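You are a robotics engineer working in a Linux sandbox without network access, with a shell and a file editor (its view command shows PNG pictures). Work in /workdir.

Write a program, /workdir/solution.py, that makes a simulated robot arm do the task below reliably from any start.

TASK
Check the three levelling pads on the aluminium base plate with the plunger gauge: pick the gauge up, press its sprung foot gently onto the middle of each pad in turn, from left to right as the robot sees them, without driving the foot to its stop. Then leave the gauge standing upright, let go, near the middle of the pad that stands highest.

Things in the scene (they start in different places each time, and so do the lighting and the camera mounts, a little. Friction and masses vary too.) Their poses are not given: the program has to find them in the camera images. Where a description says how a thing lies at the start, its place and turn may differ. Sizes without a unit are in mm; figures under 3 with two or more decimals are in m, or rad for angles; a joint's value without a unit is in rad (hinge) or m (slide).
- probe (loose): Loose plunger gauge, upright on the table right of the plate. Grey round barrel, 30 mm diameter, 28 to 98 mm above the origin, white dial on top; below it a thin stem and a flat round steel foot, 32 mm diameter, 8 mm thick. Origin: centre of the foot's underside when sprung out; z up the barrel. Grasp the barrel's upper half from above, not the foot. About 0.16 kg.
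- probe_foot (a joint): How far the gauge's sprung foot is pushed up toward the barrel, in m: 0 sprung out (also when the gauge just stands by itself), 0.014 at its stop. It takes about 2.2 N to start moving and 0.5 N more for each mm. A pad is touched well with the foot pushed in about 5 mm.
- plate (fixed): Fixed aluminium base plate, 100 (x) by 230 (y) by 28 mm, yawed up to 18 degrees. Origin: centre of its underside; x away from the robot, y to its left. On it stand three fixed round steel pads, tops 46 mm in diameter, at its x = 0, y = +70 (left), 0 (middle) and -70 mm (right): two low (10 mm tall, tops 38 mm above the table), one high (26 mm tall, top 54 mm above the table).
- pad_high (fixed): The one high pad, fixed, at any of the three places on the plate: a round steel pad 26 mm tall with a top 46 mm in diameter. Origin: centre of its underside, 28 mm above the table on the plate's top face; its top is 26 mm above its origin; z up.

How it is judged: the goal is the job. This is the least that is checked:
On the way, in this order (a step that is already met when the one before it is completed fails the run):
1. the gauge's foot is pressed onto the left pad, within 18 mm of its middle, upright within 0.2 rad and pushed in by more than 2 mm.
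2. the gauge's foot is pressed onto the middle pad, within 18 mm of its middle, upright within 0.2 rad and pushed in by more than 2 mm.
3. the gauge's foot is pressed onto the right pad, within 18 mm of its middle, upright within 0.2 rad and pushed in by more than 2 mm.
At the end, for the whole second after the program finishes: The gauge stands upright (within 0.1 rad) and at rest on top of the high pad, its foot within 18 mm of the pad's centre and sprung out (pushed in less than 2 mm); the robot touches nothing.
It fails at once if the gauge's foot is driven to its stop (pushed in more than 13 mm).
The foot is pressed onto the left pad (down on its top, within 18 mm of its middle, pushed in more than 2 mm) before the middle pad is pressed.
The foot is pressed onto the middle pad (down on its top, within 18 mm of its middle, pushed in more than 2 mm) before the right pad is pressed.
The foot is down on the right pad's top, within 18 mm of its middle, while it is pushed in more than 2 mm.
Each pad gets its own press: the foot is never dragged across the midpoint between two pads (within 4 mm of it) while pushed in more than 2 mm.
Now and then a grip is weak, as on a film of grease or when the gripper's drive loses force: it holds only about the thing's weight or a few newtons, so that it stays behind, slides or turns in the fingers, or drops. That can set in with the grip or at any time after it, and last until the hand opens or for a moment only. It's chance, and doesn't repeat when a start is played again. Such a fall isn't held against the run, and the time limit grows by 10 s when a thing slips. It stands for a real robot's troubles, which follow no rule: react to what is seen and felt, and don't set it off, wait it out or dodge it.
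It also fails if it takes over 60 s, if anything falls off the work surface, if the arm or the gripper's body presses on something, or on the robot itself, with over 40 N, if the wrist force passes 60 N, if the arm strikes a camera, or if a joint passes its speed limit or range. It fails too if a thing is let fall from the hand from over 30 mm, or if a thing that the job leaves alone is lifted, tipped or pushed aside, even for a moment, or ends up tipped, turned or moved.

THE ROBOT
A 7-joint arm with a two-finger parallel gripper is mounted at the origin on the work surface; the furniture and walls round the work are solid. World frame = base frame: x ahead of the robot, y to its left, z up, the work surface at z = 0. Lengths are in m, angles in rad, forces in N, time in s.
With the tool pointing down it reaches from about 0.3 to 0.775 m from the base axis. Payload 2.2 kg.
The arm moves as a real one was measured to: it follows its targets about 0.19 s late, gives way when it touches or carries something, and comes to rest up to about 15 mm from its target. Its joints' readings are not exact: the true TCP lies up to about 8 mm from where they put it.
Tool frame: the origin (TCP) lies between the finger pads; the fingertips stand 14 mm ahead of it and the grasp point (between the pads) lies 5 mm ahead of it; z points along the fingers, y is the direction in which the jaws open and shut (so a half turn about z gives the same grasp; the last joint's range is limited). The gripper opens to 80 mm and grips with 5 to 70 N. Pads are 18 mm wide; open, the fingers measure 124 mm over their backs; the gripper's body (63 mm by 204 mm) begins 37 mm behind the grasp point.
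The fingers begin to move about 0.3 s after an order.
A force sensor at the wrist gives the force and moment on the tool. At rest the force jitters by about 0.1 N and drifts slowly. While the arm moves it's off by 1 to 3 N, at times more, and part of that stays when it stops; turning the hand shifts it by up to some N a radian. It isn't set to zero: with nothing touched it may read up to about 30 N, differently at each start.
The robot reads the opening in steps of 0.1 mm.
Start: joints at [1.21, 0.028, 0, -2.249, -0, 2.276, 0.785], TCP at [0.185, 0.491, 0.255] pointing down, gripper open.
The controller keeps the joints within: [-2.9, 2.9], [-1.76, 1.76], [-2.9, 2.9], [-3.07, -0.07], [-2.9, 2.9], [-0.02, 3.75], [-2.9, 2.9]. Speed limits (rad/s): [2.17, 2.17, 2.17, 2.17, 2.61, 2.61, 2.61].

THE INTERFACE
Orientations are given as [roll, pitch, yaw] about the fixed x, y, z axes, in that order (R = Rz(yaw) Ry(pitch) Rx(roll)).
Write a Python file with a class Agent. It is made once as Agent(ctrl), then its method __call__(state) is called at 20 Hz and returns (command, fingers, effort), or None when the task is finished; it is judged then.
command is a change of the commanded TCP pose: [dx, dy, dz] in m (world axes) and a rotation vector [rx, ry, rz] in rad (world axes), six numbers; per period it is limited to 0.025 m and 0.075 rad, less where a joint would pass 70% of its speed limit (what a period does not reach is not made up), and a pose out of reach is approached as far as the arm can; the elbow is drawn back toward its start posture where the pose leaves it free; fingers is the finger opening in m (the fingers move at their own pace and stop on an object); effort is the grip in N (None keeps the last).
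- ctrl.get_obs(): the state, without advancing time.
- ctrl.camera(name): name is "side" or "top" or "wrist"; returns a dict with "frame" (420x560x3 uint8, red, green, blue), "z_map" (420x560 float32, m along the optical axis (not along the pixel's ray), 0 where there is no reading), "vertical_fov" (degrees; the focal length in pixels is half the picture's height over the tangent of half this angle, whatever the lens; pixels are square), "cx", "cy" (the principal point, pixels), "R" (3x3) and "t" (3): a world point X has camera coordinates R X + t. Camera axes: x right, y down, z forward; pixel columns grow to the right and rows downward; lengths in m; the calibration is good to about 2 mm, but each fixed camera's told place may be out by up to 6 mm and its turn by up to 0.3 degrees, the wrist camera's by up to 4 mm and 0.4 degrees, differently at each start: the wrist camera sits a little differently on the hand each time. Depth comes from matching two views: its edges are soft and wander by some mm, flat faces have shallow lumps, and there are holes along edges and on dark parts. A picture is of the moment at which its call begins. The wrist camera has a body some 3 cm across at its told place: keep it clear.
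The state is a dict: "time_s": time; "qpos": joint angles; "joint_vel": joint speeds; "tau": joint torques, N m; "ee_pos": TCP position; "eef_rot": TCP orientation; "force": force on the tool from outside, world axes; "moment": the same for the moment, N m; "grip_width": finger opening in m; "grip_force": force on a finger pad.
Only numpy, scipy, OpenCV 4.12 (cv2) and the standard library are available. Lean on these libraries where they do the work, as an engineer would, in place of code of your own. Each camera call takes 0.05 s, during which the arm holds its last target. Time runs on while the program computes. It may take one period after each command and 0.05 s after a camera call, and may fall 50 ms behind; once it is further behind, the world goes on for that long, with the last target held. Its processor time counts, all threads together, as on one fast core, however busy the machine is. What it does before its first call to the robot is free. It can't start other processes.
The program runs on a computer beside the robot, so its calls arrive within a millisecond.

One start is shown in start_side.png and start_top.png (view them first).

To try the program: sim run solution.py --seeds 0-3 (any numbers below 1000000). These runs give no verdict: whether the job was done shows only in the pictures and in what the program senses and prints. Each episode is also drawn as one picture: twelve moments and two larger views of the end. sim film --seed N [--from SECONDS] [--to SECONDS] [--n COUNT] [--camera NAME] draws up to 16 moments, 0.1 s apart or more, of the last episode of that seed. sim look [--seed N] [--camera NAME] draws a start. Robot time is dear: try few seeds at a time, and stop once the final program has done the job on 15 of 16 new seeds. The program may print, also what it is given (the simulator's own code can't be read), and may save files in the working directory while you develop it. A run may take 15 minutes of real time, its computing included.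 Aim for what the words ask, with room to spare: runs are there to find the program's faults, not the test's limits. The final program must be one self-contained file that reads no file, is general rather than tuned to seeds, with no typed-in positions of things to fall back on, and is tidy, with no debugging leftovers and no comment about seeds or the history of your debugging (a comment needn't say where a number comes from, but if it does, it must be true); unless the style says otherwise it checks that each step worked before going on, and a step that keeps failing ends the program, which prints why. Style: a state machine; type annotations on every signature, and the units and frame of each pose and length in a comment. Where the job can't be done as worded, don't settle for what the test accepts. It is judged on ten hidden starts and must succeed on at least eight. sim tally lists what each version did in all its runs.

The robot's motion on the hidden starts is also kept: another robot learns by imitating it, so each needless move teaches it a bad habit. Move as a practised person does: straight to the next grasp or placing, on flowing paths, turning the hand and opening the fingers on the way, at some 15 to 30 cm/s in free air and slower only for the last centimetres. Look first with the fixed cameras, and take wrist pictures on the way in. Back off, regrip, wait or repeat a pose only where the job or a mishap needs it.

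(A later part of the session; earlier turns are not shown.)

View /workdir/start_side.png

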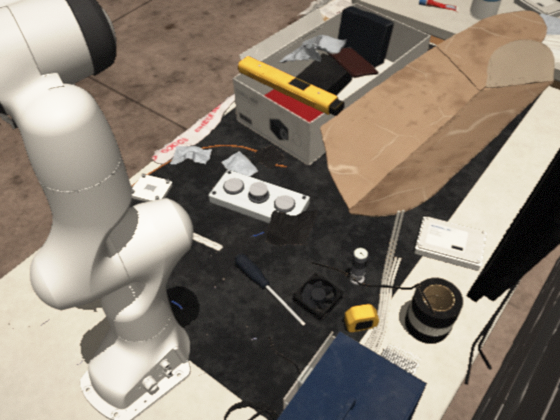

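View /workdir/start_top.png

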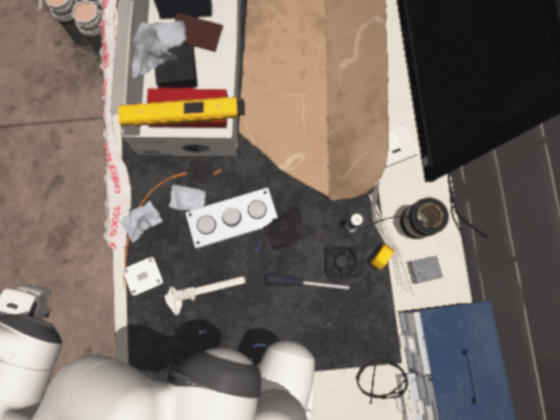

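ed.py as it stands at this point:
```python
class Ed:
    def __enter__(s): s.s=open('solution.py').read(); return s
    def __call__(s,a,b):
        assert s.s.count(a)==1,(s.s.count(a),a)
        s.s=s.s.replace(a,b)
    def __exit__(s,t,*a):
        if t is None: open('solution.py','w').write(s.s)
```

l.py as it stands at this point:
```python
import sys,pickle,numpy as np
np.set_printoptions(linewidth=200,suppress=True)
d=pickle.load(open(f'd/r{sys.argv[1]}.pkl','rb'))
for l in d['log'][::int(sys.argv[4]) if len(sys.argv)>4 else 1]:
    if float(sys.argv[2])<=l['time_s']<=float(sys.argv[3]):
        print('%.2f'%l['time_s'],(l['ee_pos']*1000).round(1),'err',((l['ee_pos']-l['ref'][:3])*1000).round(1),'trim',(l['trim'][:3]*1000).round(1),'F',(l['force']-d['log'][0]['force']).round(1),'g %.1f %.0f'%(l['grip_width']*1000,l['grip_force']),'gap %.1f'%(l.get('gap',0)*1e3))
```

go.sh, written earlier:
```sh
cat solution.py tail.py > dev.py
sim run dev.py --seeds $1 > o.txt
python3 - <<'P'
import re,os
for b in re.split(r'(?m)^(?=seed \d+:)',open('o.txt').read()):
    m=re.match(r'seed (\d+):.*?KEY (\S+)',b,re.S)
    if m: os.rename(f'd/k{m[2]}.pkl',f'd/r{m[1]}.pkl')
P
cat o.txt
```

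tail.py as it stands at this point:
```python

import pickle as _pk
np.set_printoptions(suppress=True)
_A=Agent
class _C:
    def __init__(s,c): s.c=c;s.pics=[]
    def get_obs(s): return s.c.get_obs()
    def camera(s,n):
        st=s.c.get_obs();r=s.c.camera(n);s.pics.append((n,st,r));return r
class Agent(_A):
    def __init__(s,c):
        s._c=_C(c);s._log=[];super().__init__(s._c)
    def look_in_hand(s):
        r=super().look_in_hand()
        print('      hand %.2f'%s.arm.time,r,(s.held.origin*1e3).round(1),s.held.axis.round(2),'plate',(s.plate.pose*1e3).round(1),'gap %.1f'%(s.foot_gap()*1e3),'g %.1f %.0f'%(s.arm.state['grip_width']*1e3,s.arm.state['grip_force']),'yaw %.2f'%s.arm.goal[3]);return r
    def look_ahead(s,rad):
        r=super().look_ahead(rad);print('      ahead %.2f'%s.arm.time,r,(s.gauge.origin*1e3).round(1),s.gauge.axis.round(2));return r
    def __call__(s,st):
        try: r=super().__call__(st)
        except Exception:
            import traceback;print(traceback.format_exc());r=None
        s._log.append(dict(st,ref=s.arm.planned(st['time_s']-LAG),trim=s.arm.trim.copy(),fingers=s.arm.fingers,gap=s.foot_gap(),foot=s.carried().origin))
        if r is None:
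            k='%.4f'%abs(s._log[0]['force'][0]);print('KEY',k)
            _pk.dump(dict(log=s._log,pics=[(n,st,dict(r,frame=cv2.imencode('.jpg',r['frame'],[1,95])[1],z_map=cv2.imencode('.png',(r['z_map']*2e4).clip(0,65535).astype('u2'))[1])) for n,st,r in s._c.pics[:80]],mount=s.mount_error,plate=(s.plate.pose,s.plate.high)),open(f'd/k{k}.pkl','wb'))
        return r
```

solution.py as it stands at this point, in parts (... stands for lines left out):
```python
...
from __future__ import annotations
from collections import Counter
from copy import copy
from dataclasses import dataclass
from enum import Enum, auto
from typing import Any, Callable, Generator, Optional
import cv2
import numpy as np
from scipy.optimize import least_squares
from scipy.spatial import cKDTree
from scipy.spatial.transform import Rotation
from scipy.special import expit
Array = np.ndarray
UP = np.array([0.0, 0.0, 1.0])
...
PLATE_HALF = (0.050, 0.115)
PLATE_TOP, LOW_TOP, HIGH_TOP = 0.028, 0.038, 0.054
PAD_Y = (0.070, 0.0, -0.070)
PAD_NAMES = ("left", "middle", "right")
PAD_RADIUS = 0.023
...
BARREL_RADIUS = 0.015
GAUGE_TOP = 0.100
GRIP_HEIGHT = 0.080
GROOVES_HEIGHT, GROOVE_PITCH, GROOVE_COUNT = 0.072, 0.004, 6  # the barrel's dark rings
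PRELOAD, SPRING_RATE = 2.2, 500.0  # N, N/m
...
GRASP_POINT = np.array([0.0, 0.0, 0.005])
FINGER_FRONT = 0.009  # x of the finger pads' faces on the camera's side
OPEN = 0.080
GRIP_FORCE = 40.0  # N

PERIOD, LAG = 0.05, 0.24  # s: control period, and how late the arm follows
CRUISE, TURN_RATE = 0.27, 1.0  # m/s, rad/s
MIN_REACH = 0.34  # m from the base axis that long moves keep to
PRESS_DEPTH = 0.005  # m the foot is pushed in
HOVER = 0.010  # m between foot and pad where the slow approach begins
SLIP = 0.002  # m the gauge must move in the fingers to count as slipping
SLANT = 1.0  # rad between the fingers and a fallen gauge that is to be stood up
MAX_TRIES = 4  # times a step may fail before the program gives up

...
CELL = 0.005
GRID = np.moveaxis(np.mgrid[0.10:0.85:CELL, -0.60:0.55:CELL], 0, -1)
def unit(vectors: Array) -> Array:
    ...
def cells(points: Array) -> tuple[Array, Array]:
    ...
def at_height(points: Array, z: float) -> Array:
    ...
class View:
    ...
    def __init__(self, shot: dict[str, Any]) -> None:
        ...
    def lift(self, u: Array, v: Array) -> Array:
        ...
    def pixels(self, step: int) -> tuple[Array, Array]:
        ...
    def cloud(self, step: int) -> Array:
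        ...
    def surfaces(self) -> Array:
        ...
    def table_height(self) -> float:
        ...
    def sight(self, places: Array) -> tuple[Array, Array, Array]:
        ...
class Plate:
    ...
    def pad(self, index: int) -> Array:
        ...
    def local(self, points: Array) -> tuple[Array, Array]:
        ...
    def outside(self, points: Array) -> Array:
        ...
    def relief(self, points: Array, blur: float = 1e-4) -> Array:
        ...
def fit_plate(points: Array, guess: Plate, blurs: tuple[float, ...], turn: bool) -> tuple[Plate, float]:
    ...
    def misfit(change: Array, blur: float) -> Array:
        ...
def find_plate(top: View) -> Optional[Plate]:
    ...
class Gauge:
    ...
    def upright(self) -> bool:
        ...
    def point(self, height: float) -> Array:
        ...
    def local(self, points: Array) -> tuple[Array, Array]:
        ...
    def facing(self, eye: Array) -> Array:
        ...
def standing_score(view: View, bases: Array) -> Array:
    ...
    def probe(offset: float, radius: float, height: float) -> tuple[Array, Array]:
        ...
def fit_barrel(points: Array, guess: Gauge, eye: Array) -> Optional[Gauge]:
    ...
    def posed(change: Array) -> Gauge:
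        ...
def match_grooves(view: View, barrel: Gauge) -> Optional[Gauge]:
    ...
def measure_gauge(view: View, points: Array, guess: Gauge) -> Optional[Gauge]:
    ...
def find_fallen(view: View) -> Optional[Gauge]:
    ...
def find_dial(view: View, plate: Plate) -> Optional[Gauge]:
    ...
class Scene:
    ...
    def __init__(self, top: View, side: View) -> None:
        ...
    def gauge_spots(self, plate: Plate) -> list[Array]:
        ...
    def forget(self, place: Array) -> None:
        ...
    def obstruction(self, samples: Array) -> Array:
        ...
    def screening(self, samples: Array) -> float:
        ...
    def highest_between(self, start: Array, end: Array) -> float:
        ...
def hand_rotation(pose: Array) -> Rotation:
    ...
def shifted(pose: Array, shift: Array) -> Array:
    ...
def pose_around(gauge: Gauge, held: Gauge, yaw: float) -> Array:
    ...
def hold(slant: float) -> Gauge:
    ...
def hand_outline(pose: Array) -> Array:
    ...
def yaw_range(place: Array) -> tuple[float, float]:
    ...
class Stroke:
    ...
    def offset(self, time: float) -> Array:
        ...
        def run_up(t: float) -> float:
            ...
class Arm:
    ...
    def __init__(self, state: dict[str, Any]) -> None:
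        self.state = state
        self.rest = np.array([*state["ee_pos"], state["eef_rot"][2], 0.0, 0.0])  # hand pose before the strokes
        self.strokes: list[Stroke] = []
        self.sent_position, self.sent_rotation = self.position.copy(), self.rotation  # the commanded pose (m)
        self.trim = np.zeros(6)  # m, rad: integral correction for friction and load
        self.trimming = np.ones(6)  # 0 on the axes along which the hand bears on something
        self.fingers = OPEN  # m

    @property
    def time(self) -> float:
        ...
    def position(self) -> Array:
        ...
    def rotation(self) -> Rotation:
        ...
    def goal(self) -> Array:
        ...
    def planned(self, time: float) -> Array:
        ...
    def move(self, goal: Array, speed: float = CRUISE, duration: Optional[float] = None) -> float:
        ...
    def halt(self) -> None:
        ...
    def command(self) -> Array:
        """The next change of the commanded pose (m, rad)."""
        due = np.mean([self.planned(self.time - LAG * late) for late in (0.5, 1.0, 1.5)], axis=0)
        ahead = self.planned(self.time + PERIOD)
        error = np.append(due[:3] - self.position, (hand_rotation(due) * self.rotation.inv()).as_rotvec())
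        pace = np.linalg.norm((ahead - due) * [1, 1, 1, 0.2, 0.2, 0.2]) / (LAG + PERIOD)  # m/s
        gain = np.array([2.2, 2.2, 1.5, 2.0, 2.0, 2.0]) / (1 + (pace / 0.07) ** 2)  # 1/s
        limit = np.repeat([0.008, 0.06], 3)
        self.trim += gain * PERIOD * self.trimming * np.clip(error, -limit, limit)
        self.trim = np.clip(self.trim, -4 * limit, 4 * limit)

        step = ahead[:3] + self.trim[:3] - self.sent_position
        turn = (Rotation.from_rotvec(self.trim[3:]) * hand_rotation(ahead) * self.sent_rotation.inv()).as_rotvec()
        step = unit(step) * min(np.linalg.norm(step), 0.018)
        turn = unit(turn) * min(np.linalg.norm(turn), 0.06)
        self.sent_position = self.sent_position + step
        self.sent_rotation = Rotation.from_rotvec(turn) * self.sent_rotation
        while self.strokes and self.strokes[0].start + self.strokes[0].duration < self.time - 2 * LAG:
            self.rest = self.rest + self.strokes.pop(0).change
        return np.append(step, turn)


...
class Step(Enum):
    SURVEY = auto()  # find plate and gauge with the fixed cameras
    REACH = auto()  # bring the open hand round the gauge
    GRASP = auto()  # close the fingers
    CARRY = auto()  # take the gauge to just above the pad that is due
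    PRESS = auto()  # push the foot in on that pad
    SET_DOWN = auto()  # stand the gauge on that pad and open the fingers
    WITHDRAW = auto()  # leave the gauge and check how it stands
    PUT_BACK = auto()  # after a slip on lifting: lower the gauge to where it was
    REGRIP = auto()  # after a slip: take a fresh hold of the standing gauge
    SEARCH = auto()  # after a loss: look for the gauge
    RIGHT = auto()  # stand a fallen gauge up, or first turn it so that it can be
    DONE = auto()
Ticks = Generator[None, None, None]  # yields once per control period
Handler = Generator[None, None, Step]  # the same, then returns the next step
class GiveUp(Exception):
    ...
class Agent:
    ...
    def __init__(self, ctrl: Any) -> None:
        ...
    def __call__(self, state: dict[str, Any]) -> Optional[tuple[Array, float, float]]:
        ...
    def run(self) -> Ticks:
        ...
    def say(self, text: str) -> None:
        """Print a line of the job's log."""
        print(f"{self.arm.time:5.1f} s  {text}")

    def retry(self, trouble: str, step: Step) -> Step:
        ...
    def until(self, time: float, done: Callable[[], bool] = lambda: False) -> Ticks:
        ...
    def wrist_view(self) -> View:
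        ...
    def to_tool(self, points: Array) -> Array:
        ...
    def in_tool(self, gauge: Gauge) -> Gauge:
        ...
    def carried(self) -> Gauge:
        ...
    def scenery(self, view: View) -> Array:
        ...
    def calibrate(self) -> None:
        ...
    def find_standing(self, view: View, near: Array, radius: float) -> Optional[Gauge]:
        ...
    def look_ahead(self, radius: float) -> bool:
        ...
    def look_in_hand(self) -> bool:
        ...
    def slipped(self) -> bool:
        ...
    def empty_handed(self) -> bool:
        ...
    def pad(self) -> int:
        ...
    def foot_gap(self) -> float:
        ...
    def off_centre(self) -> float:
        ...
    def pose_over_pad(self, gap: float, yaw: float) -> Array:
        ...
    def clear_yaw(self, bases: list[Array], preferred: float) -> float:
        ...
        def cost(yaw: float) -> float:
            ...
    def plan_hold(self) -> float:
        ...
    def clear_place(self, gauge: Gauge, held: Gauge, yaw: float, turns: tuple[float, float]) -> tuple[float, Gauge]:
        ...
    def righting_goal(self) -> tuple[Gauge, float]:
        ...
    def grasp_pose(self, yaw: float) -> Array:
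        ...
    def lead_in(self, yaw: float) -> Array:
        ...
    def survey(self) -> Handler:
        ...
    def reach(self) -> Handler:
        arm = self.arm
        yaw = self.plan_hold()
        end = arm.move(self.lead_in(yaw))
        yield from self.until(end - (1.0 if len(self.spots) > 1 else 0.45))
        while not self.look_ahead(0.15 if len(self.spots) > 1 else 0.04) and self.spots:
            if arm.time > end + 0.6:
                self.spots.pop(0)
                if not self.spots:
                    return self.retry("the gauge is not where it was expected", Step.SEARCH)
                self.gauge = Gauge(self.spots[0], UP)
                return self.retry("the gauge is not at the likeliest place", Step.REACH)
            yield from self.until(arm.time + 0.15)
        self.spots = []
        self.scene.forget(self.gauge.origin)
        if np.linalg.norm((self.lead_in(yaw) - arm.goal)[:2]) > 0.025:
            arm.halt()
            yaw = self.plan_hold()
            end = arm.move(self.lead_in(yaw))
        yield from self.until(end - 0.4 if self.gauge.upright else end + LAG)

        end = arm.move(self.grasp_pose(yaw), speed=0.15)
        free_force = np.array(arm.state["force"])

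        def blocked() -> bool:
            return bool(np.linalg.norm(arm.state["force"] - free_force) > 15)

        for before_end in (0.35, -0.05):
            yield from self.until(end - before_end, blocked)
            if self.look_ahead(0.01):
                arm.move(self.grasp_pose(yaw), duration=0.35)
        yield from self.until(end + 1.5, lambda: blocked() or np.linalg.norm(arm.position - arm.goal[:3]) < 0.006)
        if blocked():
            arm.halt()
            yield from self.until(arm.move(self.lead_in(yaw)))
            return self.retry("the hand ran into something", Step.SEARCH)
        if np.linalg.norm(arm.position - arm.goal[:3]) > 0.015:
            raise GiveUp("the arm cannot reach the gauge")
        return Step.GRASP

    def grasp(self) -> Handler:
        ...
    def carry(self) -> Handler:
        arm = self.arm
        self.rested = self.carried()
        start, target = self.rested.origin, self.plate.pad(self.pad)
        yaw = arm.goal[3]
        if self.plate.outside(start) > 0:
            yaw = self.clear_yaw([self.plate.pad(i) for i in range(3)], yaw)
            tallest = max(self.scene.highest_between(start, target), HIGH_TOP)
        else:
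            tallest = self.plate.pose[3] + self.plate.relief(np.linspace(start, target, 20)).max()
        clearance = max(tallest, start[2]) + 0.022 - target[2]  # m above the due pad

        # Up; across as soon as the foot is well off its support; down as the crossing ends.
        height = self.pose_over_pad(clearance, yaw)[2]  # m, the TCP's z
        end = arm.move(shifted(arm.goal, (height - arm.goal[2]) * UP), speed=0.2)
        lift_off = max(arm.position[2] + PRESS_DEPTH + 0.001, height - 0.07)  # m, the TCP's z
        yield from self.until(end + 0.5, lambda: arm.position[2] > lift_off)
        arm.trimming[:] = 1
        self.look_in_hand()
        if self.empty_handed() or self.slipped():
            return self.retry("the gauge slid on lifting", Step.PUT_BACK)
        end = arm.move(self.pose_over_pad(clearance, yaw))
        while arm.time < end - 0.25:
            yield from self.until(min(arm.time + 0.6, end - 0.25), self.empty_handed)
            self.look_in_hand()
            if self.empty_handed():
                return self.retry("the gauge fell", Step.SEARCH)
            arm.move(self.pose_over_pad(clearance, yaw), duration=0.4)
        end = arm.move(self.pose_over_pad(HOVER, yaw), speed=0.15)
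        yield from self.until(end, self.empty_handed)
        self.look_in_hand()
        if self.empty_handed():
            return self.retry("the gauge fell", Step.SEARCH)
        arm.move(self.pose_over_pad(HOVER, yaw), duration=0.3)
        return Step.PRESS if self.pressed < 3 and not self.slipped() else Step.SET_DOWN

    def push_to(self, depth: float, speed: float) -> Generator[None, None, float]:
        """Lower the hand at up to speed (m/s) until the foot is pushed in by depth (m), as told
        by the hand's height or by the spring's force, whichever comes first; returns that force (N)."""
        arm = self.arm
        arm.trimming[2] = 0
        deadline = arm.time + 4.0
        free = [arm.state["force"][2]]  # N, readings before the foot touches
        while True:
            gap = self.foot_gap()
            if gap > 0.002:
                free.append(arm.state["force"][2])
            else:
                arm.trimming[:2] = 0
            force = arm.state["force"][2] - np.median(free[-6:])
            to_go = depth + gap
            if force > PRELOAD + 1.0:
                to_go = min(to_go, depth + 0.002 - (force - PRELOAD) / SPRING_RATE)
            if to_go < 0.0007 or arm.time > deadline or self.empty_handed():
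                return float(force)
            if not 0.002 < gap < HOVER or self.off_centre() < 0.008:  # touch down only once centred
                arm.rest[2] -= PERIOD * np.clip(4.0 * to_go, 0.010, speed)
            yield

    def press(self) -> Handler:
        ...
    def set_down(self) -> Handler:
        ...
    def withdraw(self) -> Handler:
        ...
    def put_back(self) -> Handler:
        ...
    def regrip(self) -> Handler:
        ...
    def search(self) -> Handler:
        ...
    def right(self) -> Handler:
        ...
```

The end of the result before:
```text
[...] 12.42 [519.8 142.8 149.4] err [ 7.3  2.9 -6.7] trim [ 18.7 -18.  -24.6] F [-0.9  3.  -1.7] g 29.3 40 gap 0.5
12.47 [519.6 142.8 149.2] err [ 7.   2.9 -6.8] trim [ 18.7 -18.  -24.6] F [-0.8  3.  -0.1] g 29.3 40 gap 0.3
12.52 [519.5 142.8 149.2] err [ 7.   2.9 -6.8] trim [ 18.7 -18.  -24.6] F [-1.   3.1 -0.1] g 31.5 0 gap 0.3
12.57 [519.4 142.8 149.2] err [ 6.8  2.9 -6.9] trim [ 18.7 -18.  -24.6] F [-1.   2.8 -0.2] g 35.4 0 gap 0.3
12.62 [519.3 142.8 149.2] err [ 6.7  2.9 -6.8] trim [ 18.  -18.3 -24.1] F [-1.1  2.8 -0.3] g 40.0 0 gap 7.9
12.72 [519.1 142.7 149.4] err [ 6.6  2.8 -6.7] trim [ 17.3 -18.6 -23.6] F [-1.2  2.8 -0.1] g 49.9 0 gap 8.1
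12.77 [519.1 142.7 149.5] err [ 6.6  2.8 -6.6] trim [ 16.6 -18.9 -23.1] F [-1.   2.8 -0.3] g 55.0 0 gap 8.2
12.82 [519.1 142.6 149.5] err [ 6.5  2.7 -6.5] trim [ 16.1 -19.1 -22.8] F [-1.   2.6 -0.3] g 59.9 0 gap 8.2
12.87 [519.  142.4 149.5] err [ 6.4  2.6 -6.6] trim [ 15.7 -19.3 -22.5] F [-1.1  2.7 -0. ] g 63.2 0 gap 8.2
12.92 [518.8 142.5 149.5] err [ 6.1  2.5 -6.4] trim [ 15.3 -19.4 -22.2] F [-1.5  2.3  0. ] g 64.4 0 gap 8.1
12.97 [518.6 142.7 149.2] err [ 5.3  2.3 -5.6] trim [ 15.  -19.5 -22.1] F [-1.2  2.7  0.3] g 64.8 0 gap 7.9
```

```bash
cd /workdir && python3 - <<'P'
from ed import Ed
with Ed() as rep:
    rep('''MIN_REACH = 0.34''','''JOINT_SPEEDS = np.array([2.17] * 4 + [2.61] * 3)  # rad/s, the joints' limits
MIN_REACH = 0.34''')
    rep('''        self.fingers = OPEN  # m

    @property
    def time(self) -> float:
        """The latest state's time (s)."""
        return self.state["time_s"]
''','''        self.fingers = OPEN  # m
        self.time = 0.0  # s on the plan's clock, which stands while a picture is taken and studied
        self.hurried = -np.inf  # s, when a joint was last so fast that steps may have been cut short
''')
    rep('''        self.trim = np.clip(self.trim, -4 * limit, 4 * limit)

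''','''        self.trim = np.clip(self.trim, -4 * limit, 4 * limit)
        if np.any(np.abs(self.state["joint_vel"]) > 0.55 * JOINT_SPEEDS):
            self.hurried = self.time
        if self.time < self.hurried + 1.0:  # an error beyond the usual is motion to be made up
            lost = error[:3] - np.clip(error[:3], -0.010, 0.010)
            self.sent_position = self.sent_position - 3.0 * PERIOD * self.trimming[:3] * lost

''')
    rep('''            self.rest = self.rest + self.strokes.pop(0).change
''','''            self.rest = self.rest + self.strokes.pop(0).change
        self.time += PERIOD
''')
    rep('''print(f"{self.arm.time:5.1f} s  {text}")''','''print(f"{self.arm.state['time_s']:5.1f} s  {text}")''')
    rep('''            yield from self.until(arm.time + 0.15)
''','''            yield from self.until(arm.time + 0.25)
''')
    rep('''        while True:
            gap = self.foot_gap()
            if gap > 0.002:
                free.append(arm.state["force"][2])
            else:
                arm.trimming[:2] = 0
            force = arm.state["force"][2] - np.median(free[-6:])
''','''        touching = False
        while True:
            if not touching and self.foot_gap() < 0.002:
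                touching = True
                arm.trimming[:2] = 0
                self.look_in_hand()  # from here on the gauge has no room to slide down unseen
            if not touching:
                free.append(arm.state["force"][2])
            gap = self.foot_gap()
            force = arm.state["force"][2] - min(np.median(free[-6:]), np.median(free) + 1.0)
''')
    rep('''            if not 0.002 < gap < HOVER or self.off_centre() < 0.008:''','''            if touching or gap > HOVER or self.off_centre() < 0.008:''')
    rep('''        return Step.PRESS if self.pressed < 3 and not self.slipped() else Step.SET_DOWN
''','''        if self.pressed == 3:
            return Step.SET_DOWN
        return self.retry("the gauge slid on the way", Step.SET_DOWN) if self.slipped() else Step.PRESS
''')
P
sed -i "s/s.arm.planned(st\['time_s'\]-LAG)/s.arm.planned(s.arm.time-PERIOD-LAG)/; s/%s.arm.time/%s.arm.state['time_s']/g" tail.py; cat drop.py; bash go.sh 101,103,0 | grep -v '^      '
```

```text

_B=Agent
class Agent(_B):
    t0=None;td=None
    def __call__(s,st):
        r=super().__call__(st)
        if r is None: return r
        if s.t0 is None and st['grip_force']>20: s.t0=st['time_s']
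        if s.t0 is not None and DELAY<st['time_s']-s.t0<DELAY+.2: return r[0],.04,r[2]
        return r
seed 101: ran (20.22 s, 0.28 s of it while the program computed)
  peaks (forces smoothed over 0.04 s; joint_speed as a share of its limit): {'wrist_N': 4.47, 'joint_speed': 0.69}
  printed:
     11.1 s  left pad checked: foot in 4.7 mm, 4.4 N, 0.3 mm from the middle
     11.1 s  CARRY
     12.4 s  PRESS
     14.0 s  middle pad checked: foot in 4.5 mm, 4.5 N, 2.4 mm from the middle
     14.0 s  CARRY
     15.4 s  PRESS
     16.8 s  right pad checked: foot in 4.7 mm, 5.4 N, 4.4 mm from the middle
     16.8 s  SET_DOWN
     17.9 s  WITHDRAW
     18.7 s  done: the gauge stands on the right pad, 3.3 mm from the middle
    KEY 12.2491
seed 103: ran (22.42 s, 0.28 s of it while the program computed)
  peaks (forces smoothed over 0.04 s; joint_speed as a share of its limit): {'wrist_N': 3.92, 'joint_speed': 0.71}
  printed:
     10.1 s  PRESS
     11.5 s  left pad checked: foot in 4.9 mm, 4.9 N, 2.8 mm from the middle
     11.5 s  CARRY
     13.0 s  PRESS
     14.3 s  middle pad checked: foot in 4.8 mm, 5.0 N, 2.6 mm from the middle
     14.3 s  CARRY
     15.6 s  PRESS
     16.9 s  right pad checked: foot in 4.0 mm, 5.4 N, 3.6 mm from the middle
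     16.9 s  CARRY
     18.8 s  SET_DOWN
     20.1 s  WITHDRAW
     20.9 s  done: the gauge stands on the left pad, 2.4 mm from the middle
    KEY 2.7666
seed 0: ran (20.13 s, 0.28 s of it while the program computed)
  peaks (forces smoothed over 0.04 s; joint_speed as a share of its limit): {'wrist_N': 4.41, 'joint_speed': 0.62}
  printed:
     11.2 s  PRESS
     12.4 s  middle pad checked: foot in 4.6 mm, 5.1 N, 1.0 mm from the middle
     12.4 s  CARRY
     13.9 s  PRESS
     15.2 s  right pad checked: foot in 4.4 mm, 5.4 N, 1.9 mm from the middle
     15.2 s  CARRY
     16.5 s  SET_DOWN
     17.8 s  WITHDRAW
     18.6 s  done: the gauge stands on the middle pad, 1.5 mm from the middle
    KEY 5.9350
seed 0 drawn, picture: /workdir/pics/film_61_0.png
seed 101 drawn, picture: /workdir/pics/film_61_101.png
seed 103 drawn, picture: /workdir/pics/film_61_103.png
3 run
```

```bash
cd /workdir && python3 - <<'P'
import pickle,numpy as np
np.set_printoptions(linewidth=200,suppress=True)
L=np.array([2.17]*4+[2.61]*3)
for s in (103,101,0):
    d=pickle.load(open(f'd/r{s}.pkl','rb'))
    print(s,[round(st['time_s'],2) for n,st,r in d['pics']][:22])
    for l in d['log']:
        if 2.5<l['time_s']<8.5 and round(l['time_s']*20)%3==0:
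            print('%.2f'%l['time_s'],(l['ee_pos']*1e3).round(0),((l['ee_pos']-l['ref'][:3])*1e3).round(0),(l['trim'][:3]*1e3).round(0),np.round(l['qpos'][:3],2),abs(l['joint_vel']/L).max().round(2),'%.0f'%(l['grip_width']*1e3))
P
python3 l.py 0 8.0 10.3
```

```text
103 [0.0, 0.05, 0.1, 3.33, 4.23, 4.68, 6.18, 6.93, 7.63, 8.33, 8.98, 9.38, 10.08, 10.78, 11.53, 12.03, 12.43, 12.98, 13.48, 14.28, 14.78, 15.18]
2.53 [338.  67. 192.] [  7. -17.  -4.] [-2.  1.  1.] [ 0.64 -0.4  -0.49] 0.35 80
2.68 [335.  23. 188.] [  5. -19.  -4.] [-2.  1.  1.] [ 0.56 -0.43 -0.56] 0.37 80
2.83 [329. -22. 183.] [  3. -20.  -3.] [-2.  2.  1.] [ 0.49 -0.45 -0.64] 0.38 80
2.98 [321. -67. 178.] [  1. -21.  -3.] [-2.  2.  1.] [ 0.42 -0.47 -0.73] 0.41 80
3.13 [ 309. -111.  173.] [ -3. -19.  -3.] [-2.  2.  1.] [ 0.36 -0.47 -0.82] 0.43 80
3.28 [ 296. -154.  168.] [ -6. -16.  -3.] [-2.  2.  1.] [ 0.31 -0.47 -0.92] 0.46 80
3.43 [ 282. -198.  165.] [-11. -28.  -2.] [-2.  2.  1.] [ 0.27 -0.47 -1.03] 0.44 80
3.58 [ 270. -233.  163.] [ -9. -15.   1.] [-2.  2.  1.] [ 0.26 -0.45 -1.11] 0.35 80
3.73 [ 261. -262.  159.] [-5. -2.  1.] [-1.  2.  1.] [ 0.26 -0.41 -1.18] 0.33 80
3.88 [ 257. -279.  152.] [-3.  4. -0.] [-1.  3.  1.] [ 0.28 -0.34 -1.24] 0.32 80
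4.03 [ 262. -284.  138.] [-3. 10. -4.] [-1.  2.  1.] [ 0.41 -0.25 -1.35] 0.58 80
4.18 [ 265. -287.  125.] [-8. 18. -2.] [-0.  2.  1.] [ 0.63 -0.17 -1.54] 0.71 80
4.33 [ 271. -296.  121.] [-9. 17.  6.] [0. 1. 1.] [ 0.86 -0.14 -1.75] 0.62 80
4.48 [ 275. -307.  121.] [-14.  17.  22.] [1. 0. 0.] [ 1.01 -0.14 -1.91] 0.42 80
4.63 [ 279. -317.  119.] [-16.  14.  29.] [ 3. -2. -1.] [ 1.1  -0.18 -2.01] 0.25 80
4.78 [ 283. -322.  113.] [-14.  11.  25.] [ 5. -4. -2.] [ 1.15 -0.23 -2.08] 0.19 80
4.93 [ 287. -324.  105.] [-12.   9.  18.] [ 8. -6. -4.] [ 1.17 -0.29 -2.12] 0.15 80
5.08 [ 291. -325.   98.] [-7.  8. 11.] [10. -9. -6.] [ 1.2  -0.34 -2.15] 0.14 80
5.23 [ 296. -327.   92.] [-4.  6.  5.] [ 12. -11.  -7.] [ 1.21 -0.38 -2.17] 0.11 80
5.38 [ 299. -329.   89.] [-0.  4.  2.] [ 12. -13.  -8.] [ 1.21 -0.41 -2.17] 0.08 80
5.53 [ 301. -331.   88.] [1. 2. 1.] [ 12. -13.  -8.] [ 1.21 -0.43 -2.17] 0.06 80
5.68 [ 301. -332.   86.] [ 2.  0. -1.] [ 11. -14.  -8.] [ 1.21 -0.45 -2.17] 0.05 78
5.83 [ 302. -333.   85.] [ 2. -0. -2.] [ 11. -14.  -8.] [ 1.21 -0.45 -2.17] 0.05 64
5.98 [ 301. -333.   84.] [ 2. -0. -3.] [ 10. -14.  -7.] [ 1.21 -0.46 -2.16] 0.04 49
6.13 [ 301. -333.   85.] [ 1. -0. -2.] [  9. -14.  -7.] [ 1.19 -0.47 -2.15] 0.04 34
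6.28 [ 300. -333.   85.] [ 0. -0. -2.] [  9. -14.  -7.] [ 1.18 -0.47 -2.14] 0.04 29
6.43 [ 299. -333.   85.] [ 0. -0. -2.] [  9. -14.  -7.] [ 1.17 -0.48 -2.13] 0.03 29
6.58 [ 300. -332.   87.] [ 0.  0. -1.] [  9. -14.  -7.] [ 1.15 -0.48 -2.11] 0.13 29
6.73 [ 303. -333.   99.] [ 3. -0.  2.] [  9. -14.  -7.] [ 1.09 -0.48 -2.04] 0.32 29
6.88 [ 308. -334.  123.] [ 9. -1.  3.] [  9. -14.  -7.] [ 0.98 -0.47 -1.9 ] 0.49 29
7.03 [ 309. -337.  154.] [10. -4. 15.] [  9. -13.  -7.] [ 0.83 -0.44 -1.73] 0.5 29
7.18 [ 308. -338.  175.] [ 8. -6.  7.] [  8. -13.  -7.] [ 0.72 -0.42 -1.61] 0.33 29
7.33 [ 308. -333.  187.] [ 8. -2. -1.] [  8. -13.  -8.] [ 0.64 -0.4  -1.51] 0.28 29
7.48 [ 314. -314.  192.] [10.  6. -3.] [  7. -13.  -8.] [ 0.59 -0.39 -1.42] 0.3 29
7.63 [ 326. -281.  193.] [ 9. 11. -2.] [  7. -13.  -8.] [ 0.55 -0.37 -1.31] 0.36 29
7.78 [ 340. -244.  193.] [13. 24. -2.] [  7. -13.  -8.] [ 0.52 -0.35 -1.19] 0.27 29
7.93 [ 351. -214.  192.] [ 9. 17. -3.] [  7. -13.  -8.] [ 0.51 -0.32 -1.11] 0.29 29
8.08 [ 365. -179.  193.] [ 7. 14. -2.] [  7. -13.  -7.] [ 0.5  -0.3  -1.01] 0.31 29
8.23 [ 380. -143.  194.] [ 5. 14. -2.] [  7. -13.  -7.] [ 0.5  -0.27 -0.91] 0.31 29
101 [0.0, 0.05, 0.1, 2.69, 3.04, 3.39, 3.74, 4.49, 4.94, 5.94, 6.39, 7.09, 7.79, 8.49, 8.89, 9.49, 10.29, 11.09, 11.59, 11.99, 12.44, 12.94]
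2.54 [342.  46. 194.] [  7. -14.  -1.] [-2.  1.  1.] [ 0.69 -0.44 -0.62] 0.44 80
2.69 [348.  10. 189.] [  2. -12.  -0.] [-2.  1.  1.] [ 0.65 -0.43 -0.7 ] 0.46 80
2.84 [355. -25. 186.] [  2. -20.  -0.] [-2.  1.  1.] [ 0.62 -0.41 -0.78] 0.36 80
2.99 [363. -54. 183.] [ -1. -11.   2.] [-2.  1.  1.] [ 0.6  -0.38 -0.84] 0.44 80
3.14 [372. -89. 178.] [  1. -19.   1.] [-2.  2.  1.] [ 0.6  -0.32 -0.91] 0.5 80
3.29 [ 379. -119.  174.] [ -2. -11.   2.] [-2.  2.  1.] [ 0.59 -0.26 -0.96] 0.55 80
3.59 [ 391. -182.  164.] [-7. -8.  1.] [-2.  2.  1.] [ 0.65 -0.08 -1.11] 0.52 80
3.74 [ 401. -201.  163.] [-6.  8.  5.] [-1.  2.  1.] [ 0.62  0.02 -1.09] 0.37 80
3.89 [ 407. -216.  161.] [-3.  9.  5.] [-1.  1.  0.] [ 0.57  0.09 -1.04] 0.15 80
4.04 [ 408. -220.  157.] [-4. 14.  2.] [-0. -1. -0.] [ 0.52  0.12 -0.99] 0.17 80
4.19 [ 411. -221.  153.] [-2. 14. -1.] [ 1. -2. -0.] [ 0.46  0.14 -0.93] 0.23 80
4.34 [ 419. -225.  146.] [-0. 12.  1.] [ 1. -3. -0.] [ 0.37  0.18 -0.84] 0.29 80
4.49 [ 430. -231.  133.] [-0. 10.  4.] [ 1. -3. -1.] [ 0.28  0.24 -0.74] 0.31 80
4.64 [ 440. -237.  116.] [ 2.  7. -2.] [ 1. -4. -1.] [ 0.2   0.32 -0.65] 0.2 80
4.79 [ 447. -240.  101.] [-3.  7.  0.] [ 1. -5. -0.] [ 0.14  0.37 -0.59] 0.17 80
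4.94 [ 452. -243.   92.] [-4.  6.  1.] [ 2. -6. -0.] [ 0.1   0.4  -0.55] 0.12 80
5.09 [ 454. -244.   89.] [-3.  4. -0.] [ 2. -7.  0.] [ 0.06  0.4  -0.52] 0.08 80
5.24 [ 456. -246.   89.] [-2.  2. -0.] [ 3. -8.  0.] [ 0.04  0.4  -0.49] 0.08 80
5.39 [ 458. -247.   88.] [-1.  1. -1.] [ 3. -9.  0.] [ 0.01  0.4  -0.47] 0.08 80
5.54 [ 458. -249.   87.] [-0. -1. -2.] [ 3. -8.  1.] [-0.02  0.4  -0.45] 0.08 69
5.69 [ 459. -250.   86.] [ 0. -2. -3.] [ 3. -8.  1.] [-0.04  0.4  -0.42] 0.07 54
5.84 [ 459. -250.   85.] [ 1. -2. -4.] [ 3. -7.  2.] [-0.06  0.4  -0.41] 0.06 39
6.14 [ 460. -249.   85.] [ 1. -1. -4.] [ 3. -7.  2.] [-0.09  0.4  -0.37] 0.04 29
6.29 [ 460. -250.   87.] [ 2. -2. -2.] [ 3. -7.  2.] [-0.11  0.39 -0.36] 0.08 29
6.59 [ 467. -252.  121.] [ 9. -4.  5.] [ 2. -7.  2.] [-0.12  0.31 -0.36] 0.17 29
6.74 [ 469. -250.  143.] [10. -2. -1.] [ 2. -6.  2.] [-0.12  0.26 -0.36] 0.15 29
6.89 [ 470. -239.  155.] [11.  1. -3.] [ 1. -6.  2.] [-0.12  0.22 -0.34] 0.14 29
7.04 [ 472. -210.  154.] [10.  6. -4.] [ 1. -6.  2.] [-0.11  0.2  -0.3 ] 0.22 29
7.19 [ 476. -168.  152.] [11. 24. -6.] [ 1. -6.  2.] [-0.08  0.18 -0.25] 0.23 29
7.34 [ 480. -132.  152.] [10. 19. -6.] [ 1. -7.  2.] [-0.05  0.16 -0.22] 0.2 29
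7.49 [483. -97. 153.] [ 8. 14. -5.] [ 1. -7.  2.] [-0.02  0.14 -0.18] 0.22 29
7.64 [487. -57. 154.] [ 7. 14. -5.] [ 0. -7.  2.] [ 0.02  0.13 -0.13] 0.23 29
7.79 [490. -15. 154.] [ 6. 16. -4.] [ 0. -7.  2.] [ 0.06  0.13 -0.09] 0.23 29
7.94 [489.  24. 154.] [ 2. 28. -4.] [ 0. -7.  2.] [ 0.1   0.13 -0.05] 0.17 29
8.09 [490.  54. 156.] [-2. 17. -2.] [ 0. -7.  2.] [ 0.13  0.13 -0.03] 0.18 29
8.24 [493.  89. 160.] [-3. 12.  2.] [ 0. -7.  2.] [0.17 0.14 0.  ] 0.21 29
8.39 [497. 129. 162.] [-4. 13.  4.] [ 0. -8.  2.] [0.22 0.16 0.03] 0.21 29
0 [0.0, 0.05, 0.1, 2.35, 2.7, 3.05, 3.9, 4.35, 5.35, 5.85, 6.55, 7.25, 7.7, 8.3, 9.0, 9.8, 10.3, 10.7, 11.15, 11.7, 12.45, 12.95]
2.55 [370.  67. 188.] [  6. -19.  -0.] [-2.  1.  1.] [ 0.71 -0.3  -0.58] 0.4 80
2.70 [380.  39. 184.] [  0. -11.   1.] [-2.  1.  1.] [ 0.68 -0.27 -0.63] 0.48 80
2.85 [394.   5. 179.] [  3. -20.   1.] [-2.  1.  1.] [ 0.65 -0.23 -0.68] 0.41 80
3.00 [406. -22. 175.] [ -1. -11.   3.] [-2.  1.  1.] [ 0.63 -0.17 -0.72] 0.56 80
3.15 [420. -54. 170.] [  2. -18.   2.] [-2.  2.  1.] [ 0.6  -0.1  -0.75] 0.55 80
3.30 [432. -81. 166.] [-2. -9.  4.] [-2.  2.  1.] [ 0.56 -0.03 -0.75] 0.42 80
3.45 [ 442. -100.  161.] [-4.  1.  4.] [-1.  2.  0.] [ 0.51  0.03 -0.73] 0.29 80
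3.60 [ 453. -109.  154.] [-4.  6.  4.] [-1.  2.  0.] [ 0.45  0.1  -0.68] 0.2 80
3.75 [ 466. -112.  142.] [-2.  8.  4.] [-1.  1. -0.] [ 0.39  0.17 -0.61] 0.24 80
3.90 [ 481. -116.  126.] [-3.  9.  4.] [-1.  1. -0.] [ 0.33  0.25 -0.54] 0.24 80
4.05 [ 494. -122.  110.] [ 0.  6. -2.] [-1.  0. -0.] [ 0.28  0.32 -0.49] 0.19 80
4.20 [ 502. -126.   98.] [-4.  6.  0.] [-0. -1. -0.] [ 0.24  0.37 -0.45] 0.11 80
4.35 [ 508. -128.   91.] [-5.  6.  1.] [ 1. -2.  0.] [ 0.2   0.39 -0.42] 0.09 80
4.50 [ 511. -129.   90.] [-4.  5.  1.] [ 1. -3.  0.] [ 0.18  0.4  -0.4 ] 0.06 80
4.65 [ 512. -130.   90.] [-2.  4.  1.] [ 2. -5. -0.] [ 0.16  0.4  -0.38] 0.07 80
4.80 [ 514. -131.   90.] [-1.  3.  1.] [ 3. -6. -0.] [ 0.13  0.4  -0.36] 0.07 80
4.95 [ 515. -132.   89.] [-0.  1.  0.] [ 3. -6. -0.] [ 0.11  0.4  -0.34] 0.06 69
5.10 [ 515. -133.   89.] [-0. -0. -0.] [ 3. -6. -0.] [ 0.09  0.4  -0.32] 0.05 54
5.25 [ 515. -134.   88.] [ 0. -1. -1.] [ 3. -6. -0.] [ 0.08  0.4  -0.31] 0.05 39
5.55 [ 516. -134.   88.] [ 1. -1. -1.] [ 3. -6. -0.] [ 0.05  0.4  -0.29] 0.03 29
5.70 [ 517. -134.   88.] [ 2. -1. -1.] [ 3. -6. -0.] [ 0.04  0.4  -0.28] 0.06 29
5.85 [ 519. -136.   96.] [ 5. -3. -2.] [ 3. -6.  0.] [ 0.04  0.38 -0.28] 0.1 29
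6.00 [ 523. -135.  117.] [ 8. -2.  3.] [ 3. -6.  0.] [ 0.04  0.34 -0.28] 0.16 29
6.15 [ 524. -134.  140.] [ 9. -2. -3.] [ 2. -6. -0.] [ 0.03  0.28 -0.28] 0.15 29
6.30 [ 524. -128.  156.] [10.  1. -5.] [ 1. -6.  0.] [ 0.03  0.24 -0.27] 0.1 29
6.45 [ 520. -105.  158.] [ 9.  6. -6.] [ 1. -6.  0.] [ 0.03  0.22 -0.23] 0.18 29
6.75 [505. -28. 154.] [ 6. 23. -9.] [ 1. -6.  0.] [ 0.1   0.17 -0.16] 0.18 29
6.90 [498.   5. 155.] [ 6. 16. -8.] [ 1. -6.  0.] [ 0.13  0.15 -0.12] 0.21 29
7.05 [490.  43. 156.] [ 5. 14. -7.] [ 1. -6.  1.] [ 0.17  0.13 -0.08] 0.23 29
7.20 [481.  84. 157.] [ 3. 15. -6.] [ 0. -6.  1.] [ 0.22  0.12 -0.04] 0.23 29
7.35 [472. 125. 158.] [-1. 29. -6.] [ 0. -6.  1.] [ 0.26  0.12 -0.  ] 0.2 29
7.50 [463. 155. 158.] [-2. 19. -6.] [ 0. -7.  1.] [0.3  0.12 0.02] 0.17 29
7.65 [454. 185. 159.] [-4. 10. -4.] [ 1. -7.  1.] [0.33 0.12 0.05] 0.17 29
7.80 [447. 214. 164.] [-6. 16. -1.] [ 1. -7.  1.] [0.37 0.12 0.07] 0.13 29
7.95 [443. 229. 166.] [-5.  4. -0.] [ 2. -8.  1.] [0.39 0.12 0.08] 0.05 29
8.10 [442. 232. 161.] [-4. -5. -3.] [ 2. -8.  1.] [0.4  0.14 0.08] 0.06 29
8.25 [441. 232. 149.] [-4. -7. -1.] [ 3. -7.  1.] [0.4  0.16 0.08] 0.11 29
8.40 [441. 232. 137.] [-3. -8.  0.] [ 4. -6.  1.] [0.4  0.19 0.08] 0.07 29
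8.00 [442.6 231.5 165.1] err [-4.7  0.4 -0.6] trim [ 1.8 -8.3  0.9] F [-10.5  -6.5  -0.7] g 29.3 40 gap 39.9
8.05 [442.1 232.4 163.8] err [-4.5 -2.8 -1.7] trim [ 2.1 -8.3  0.9] F [-10.1  -6.   -1. ] g 29.3 40 gap 38.6
8.10 [441.5 232.3 161.4] err [-4.5 -5.1 -2.7] trim [ 2.3 -8.1  0.9] F [-10.   -6.5  -0.2] g 29.3 40 gap 36.2
8.15 [441.2 232.1 158.1] err [-4.3 -6.5 -3. ] trim [ 2.5 -7.9  0.9] F [-11.   -7.6  -0.8] g 29.3 40 gap 32.9
8.20 [441.2 232.1 153.9] err [-3.9 -7.  -2.4] trim [ 2.7 -7.5  0.9] F [-10.8  -6.4  -0.5] g 29.3 40 gap 28.7
8.25 [441.2 232.  149.2] err [-3.5 -7.3 -1.4] trim [ 3. -7.  1.] F [-9.7 -7.4 -1.2] g 29.3 40 gap 24.0
8.30 [441.2 231.8 144.4] err [-3.3 -7.6  1.3] trim [ 3.3 -6.4  1. ] F [-9.4 -7.3 -1.4] g 29.3 40 gap 19.1
8.40 [441.1 231.5 136.9] err [-3.3 -8.   0.4] trim [ 3.6 -5.7  1. ] F [-10.2  -7.2  -1.2] g 29.3 40 gap 11.7
8.45 [441.4 231.6 134.8] err [-3.  -7.9  1.4] trim [ 3.9 -4.8  1. ] F [-10.7  -7.1  -1.5] g 29.3 40 gap 9.5
8.50 [441.8 231.9 133.4] err [-2.6 -7.6  1.5] trim [ 4.2 -4.   1. ] F [-9.9 -6.9 -1.5] g 29.3 40 gap 8.2
8.55 [442.3 232.4 132.6] err [-2.1 -7.1  0.9] trim [ 4.4 -3.2  1. ] F [-9.8 -7.1 -1.5] g 29.3 40 gap 7.4
8.60 [442.8 233.1 132.1] err [-1.6 -6.4  2.2] trim [ 4.6 -2.5  1. ] F [-9.8 -7.3 -1.6] g 29.3 40 gap 6.9
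8.65 [443.1 234.  131.9] err [-1.2 -5.6  3.7] trim [ 4.7 -1.9  1. ] F [-10.   -7.8  -1.8] g 29.3 40 gap 6.6
8.70 [443.4 235.  131.8] err [-0.9 -4.7  5.4] trim [ 4.8 -1.3  1. ] F [-10.   -7.3  -1. ] g 29.3 40 gap 6.6
8.75 [443.7 236.1 131.7] err [-0.4 -3.9  7. ] trim [ 4.9 -0.9  1. ] F [-9.4 -6.7 -0.9] g 29.3 40 gap 6.5
8.80 [443.9 237.2 131.4] err [-0.1 -3.1  8.4] trim [ 4.9 -0.6  1. ] F [-9.6 -6.7 -1.2] g 29.3 40 gap 6.1
8.85 [443.9 238.1 130.6] err [ 0.  -2.3  9.4] trim [ 4.9 -0.4  1. ] F [-10.4  -6.5  -1.4] g 29.3 40 gap 5.4
8.90 [443.9 238.8 129.5] err [ 0.  -1.5 10. ] trim [ 4.9 -0.2  1. ] F [-10.   -7.1  -1.2] g 29.3 40 gap 4.2
8.95 [443.9 239.4 128. ] err [-0. -1. 10.] trim [ 4.9 -0.1  1. ] F [-10.9  -7.3  -1.4] g 29.3 40 gap 2.7
9.00 [443.8 239.8 126.3] err [-0.1 -0.6  9.5] trim [ 4.9 -0.1  1. ] F [-10.1  -7.3  -0.6] g 29.3 40 gap 1.1
9.10 [444.  240.2 123.5] err [ 0.1 -0.1  7.4] trim [ 4.9 -0.1  1. ] F [-11.   -7.3   2.2] g 29.3 40 gap -1.7
9.15 [444.3 240.4 123. ] err [0.4 0.  7.4] trim [ 4.9 -0.1  1. ] F [-10.6  -7.2   2.7] g 29.3 40 gap -2.2
9.20 [444.6 240.6 122.8] err [0.7 0.2 7.8] trim [ 4.9 -0.1  1. ] F [-10.6  -7.4   2.7] g 29.3 40 gap -2.3
9.25 [444.9 240.7 122.8] err [1.  0.3 8.4] trim [ 4.9 -0.1  1. ] F [-10.7  -7.1   3. ] g 29.3 40 gap -2.3
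9.30 [445.1 240.8 122.8] err [1.2 0.4 8.9] trim [ 4.9 -0.1  1. ] F [-10.7  -7.2   3. ] g 29.3 40 gap -2.4
9.35 [445.2 240.8 122.7] err [1.3 0.5 9.3] trim [ 4.9 -0.1  1. ] F [-10.5  -7.1   3. ] g 29.3 40 gap -2.4
9.40 [445.3 240.9 122.5] err [1.3 0.5 9.6] trim [ 4.9 -0.1  1. ] F [-10.9  -7.1   3.3] g 29.3 40 gap -2.6
9.45 [445.2 240.9 122.3] err [1.3 0.5 9.8] trim [ 4.9 -0.1  1. ] F [-10.8  -7.    3.3] g 29.3 40 gap -2.9
9.50 [445.2 240.9 121.9] err [ 1.3  0.5 10. ] trim [ 4.9 -0.1  1. ] F [-10.9  -7.1   3.3] g 29.3 40 gap -3.2
9.55 [445.2 240.9 121.6] err [ 1.3  0.5 10.2] trim [ 4.9 -0.1  1. ] F [-10.7  -7.1   3.3] g 29.3 40 gap -3.6
9.60 [445.2 240.9 121.3] err [ 1.3  0.6 10.3] trim [ 4.9 -0.1  1. ] F [-10.6  -7.3   4. ] g 29.3 40 gap -3.9
9.65 [445.3 241.  121. ] err [ 1.3  0.6 10.5] trim [ 4.9 -0.1  1. ] F [-10.7  -7.4   3.9] g 29.3 40 gap -4.2
9.70 [445.3 241.  120.7] err [ 1.4  0.6 10.2] trim [ 4.9 -0.1  1. ] F [-10.9  -7.2   3.9] g 29.3 40 gap -4.5
9.75 [445.3 241.  120.4] err [1.4 0.6 9.9] trim [ 4.9 -0.1  1. ] F [-11.   -7.4   4.1] g 29.3 40 gap -4.8
9.80 [445.3 241.  120.1] err [1.4 0.6 9.7] trim [ 4.9 -0.1  1. ] F [-11.   -7.1   4.2] g 29.3 40 gap -21.0
9.90 [445.4 241.1 119.7] err [1.4 0.7 9.3] trim [ 4.9 -0.1  1. ] F [-11.3  -7.2   4.3] g 29.3 40 gap -21.4
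9.95 [445.4 241.1 119.7] err [1.5 0.7 9.2] trim [ 4.9 -0.1  1. ] F [-11.2  -7.2   4.5] g 29.3 40 gap -21.5
10.00 [445.4 241.1 119.7] err [1.5 0.7 9.2] trim [ 4.9 -0.1  1. ] F [-11.3  -7.3   4.4] g 29.3 40 gap -21.5
10.05 [445.6 241.2 119.8] err [1.7 0.8 9.4] trim [ 4.9 -0.1  1. ] F [-11.2  -7.    4.1] g 29.3 40 gap -21.3
10.10 [446.1 241.5 120.2] err [2.2 1.1 9.8] trim [ 4.9 -0.1  1. ] F [-10.8  -7.3   4. ] g 29.3 40 gap -20.9
10.15 [447.2 241.9 121.1] err [ 3.2  1.5 10.3] trim [ 4.9 -0.1  1. ] F [-10.9  -6.6   2.6] g 29.3 40 gap -20.0
10.20 [448.6 242.6 122.9] err [ 4.7  2.2 10. ] trim [ 4.9 -0.1  1. ] F [-11.   -6.6   1.5] g 29.3 40 gap -18.3
10.25 [450.1 243.1 125.8] err [6.2 2.8 8.6] trim [ 4.9 -0.1  1. ] F [-11.   -6.5  -1.3] g 29.3 40 gap -15.4
10.30 [451.  243.5 129.6] err [7.1 3.1 5.5] trim [ 4.7 -0.2  0.9] F [-9.8 -7.2 -1.7] g 29.3 40 gap -11.7
```

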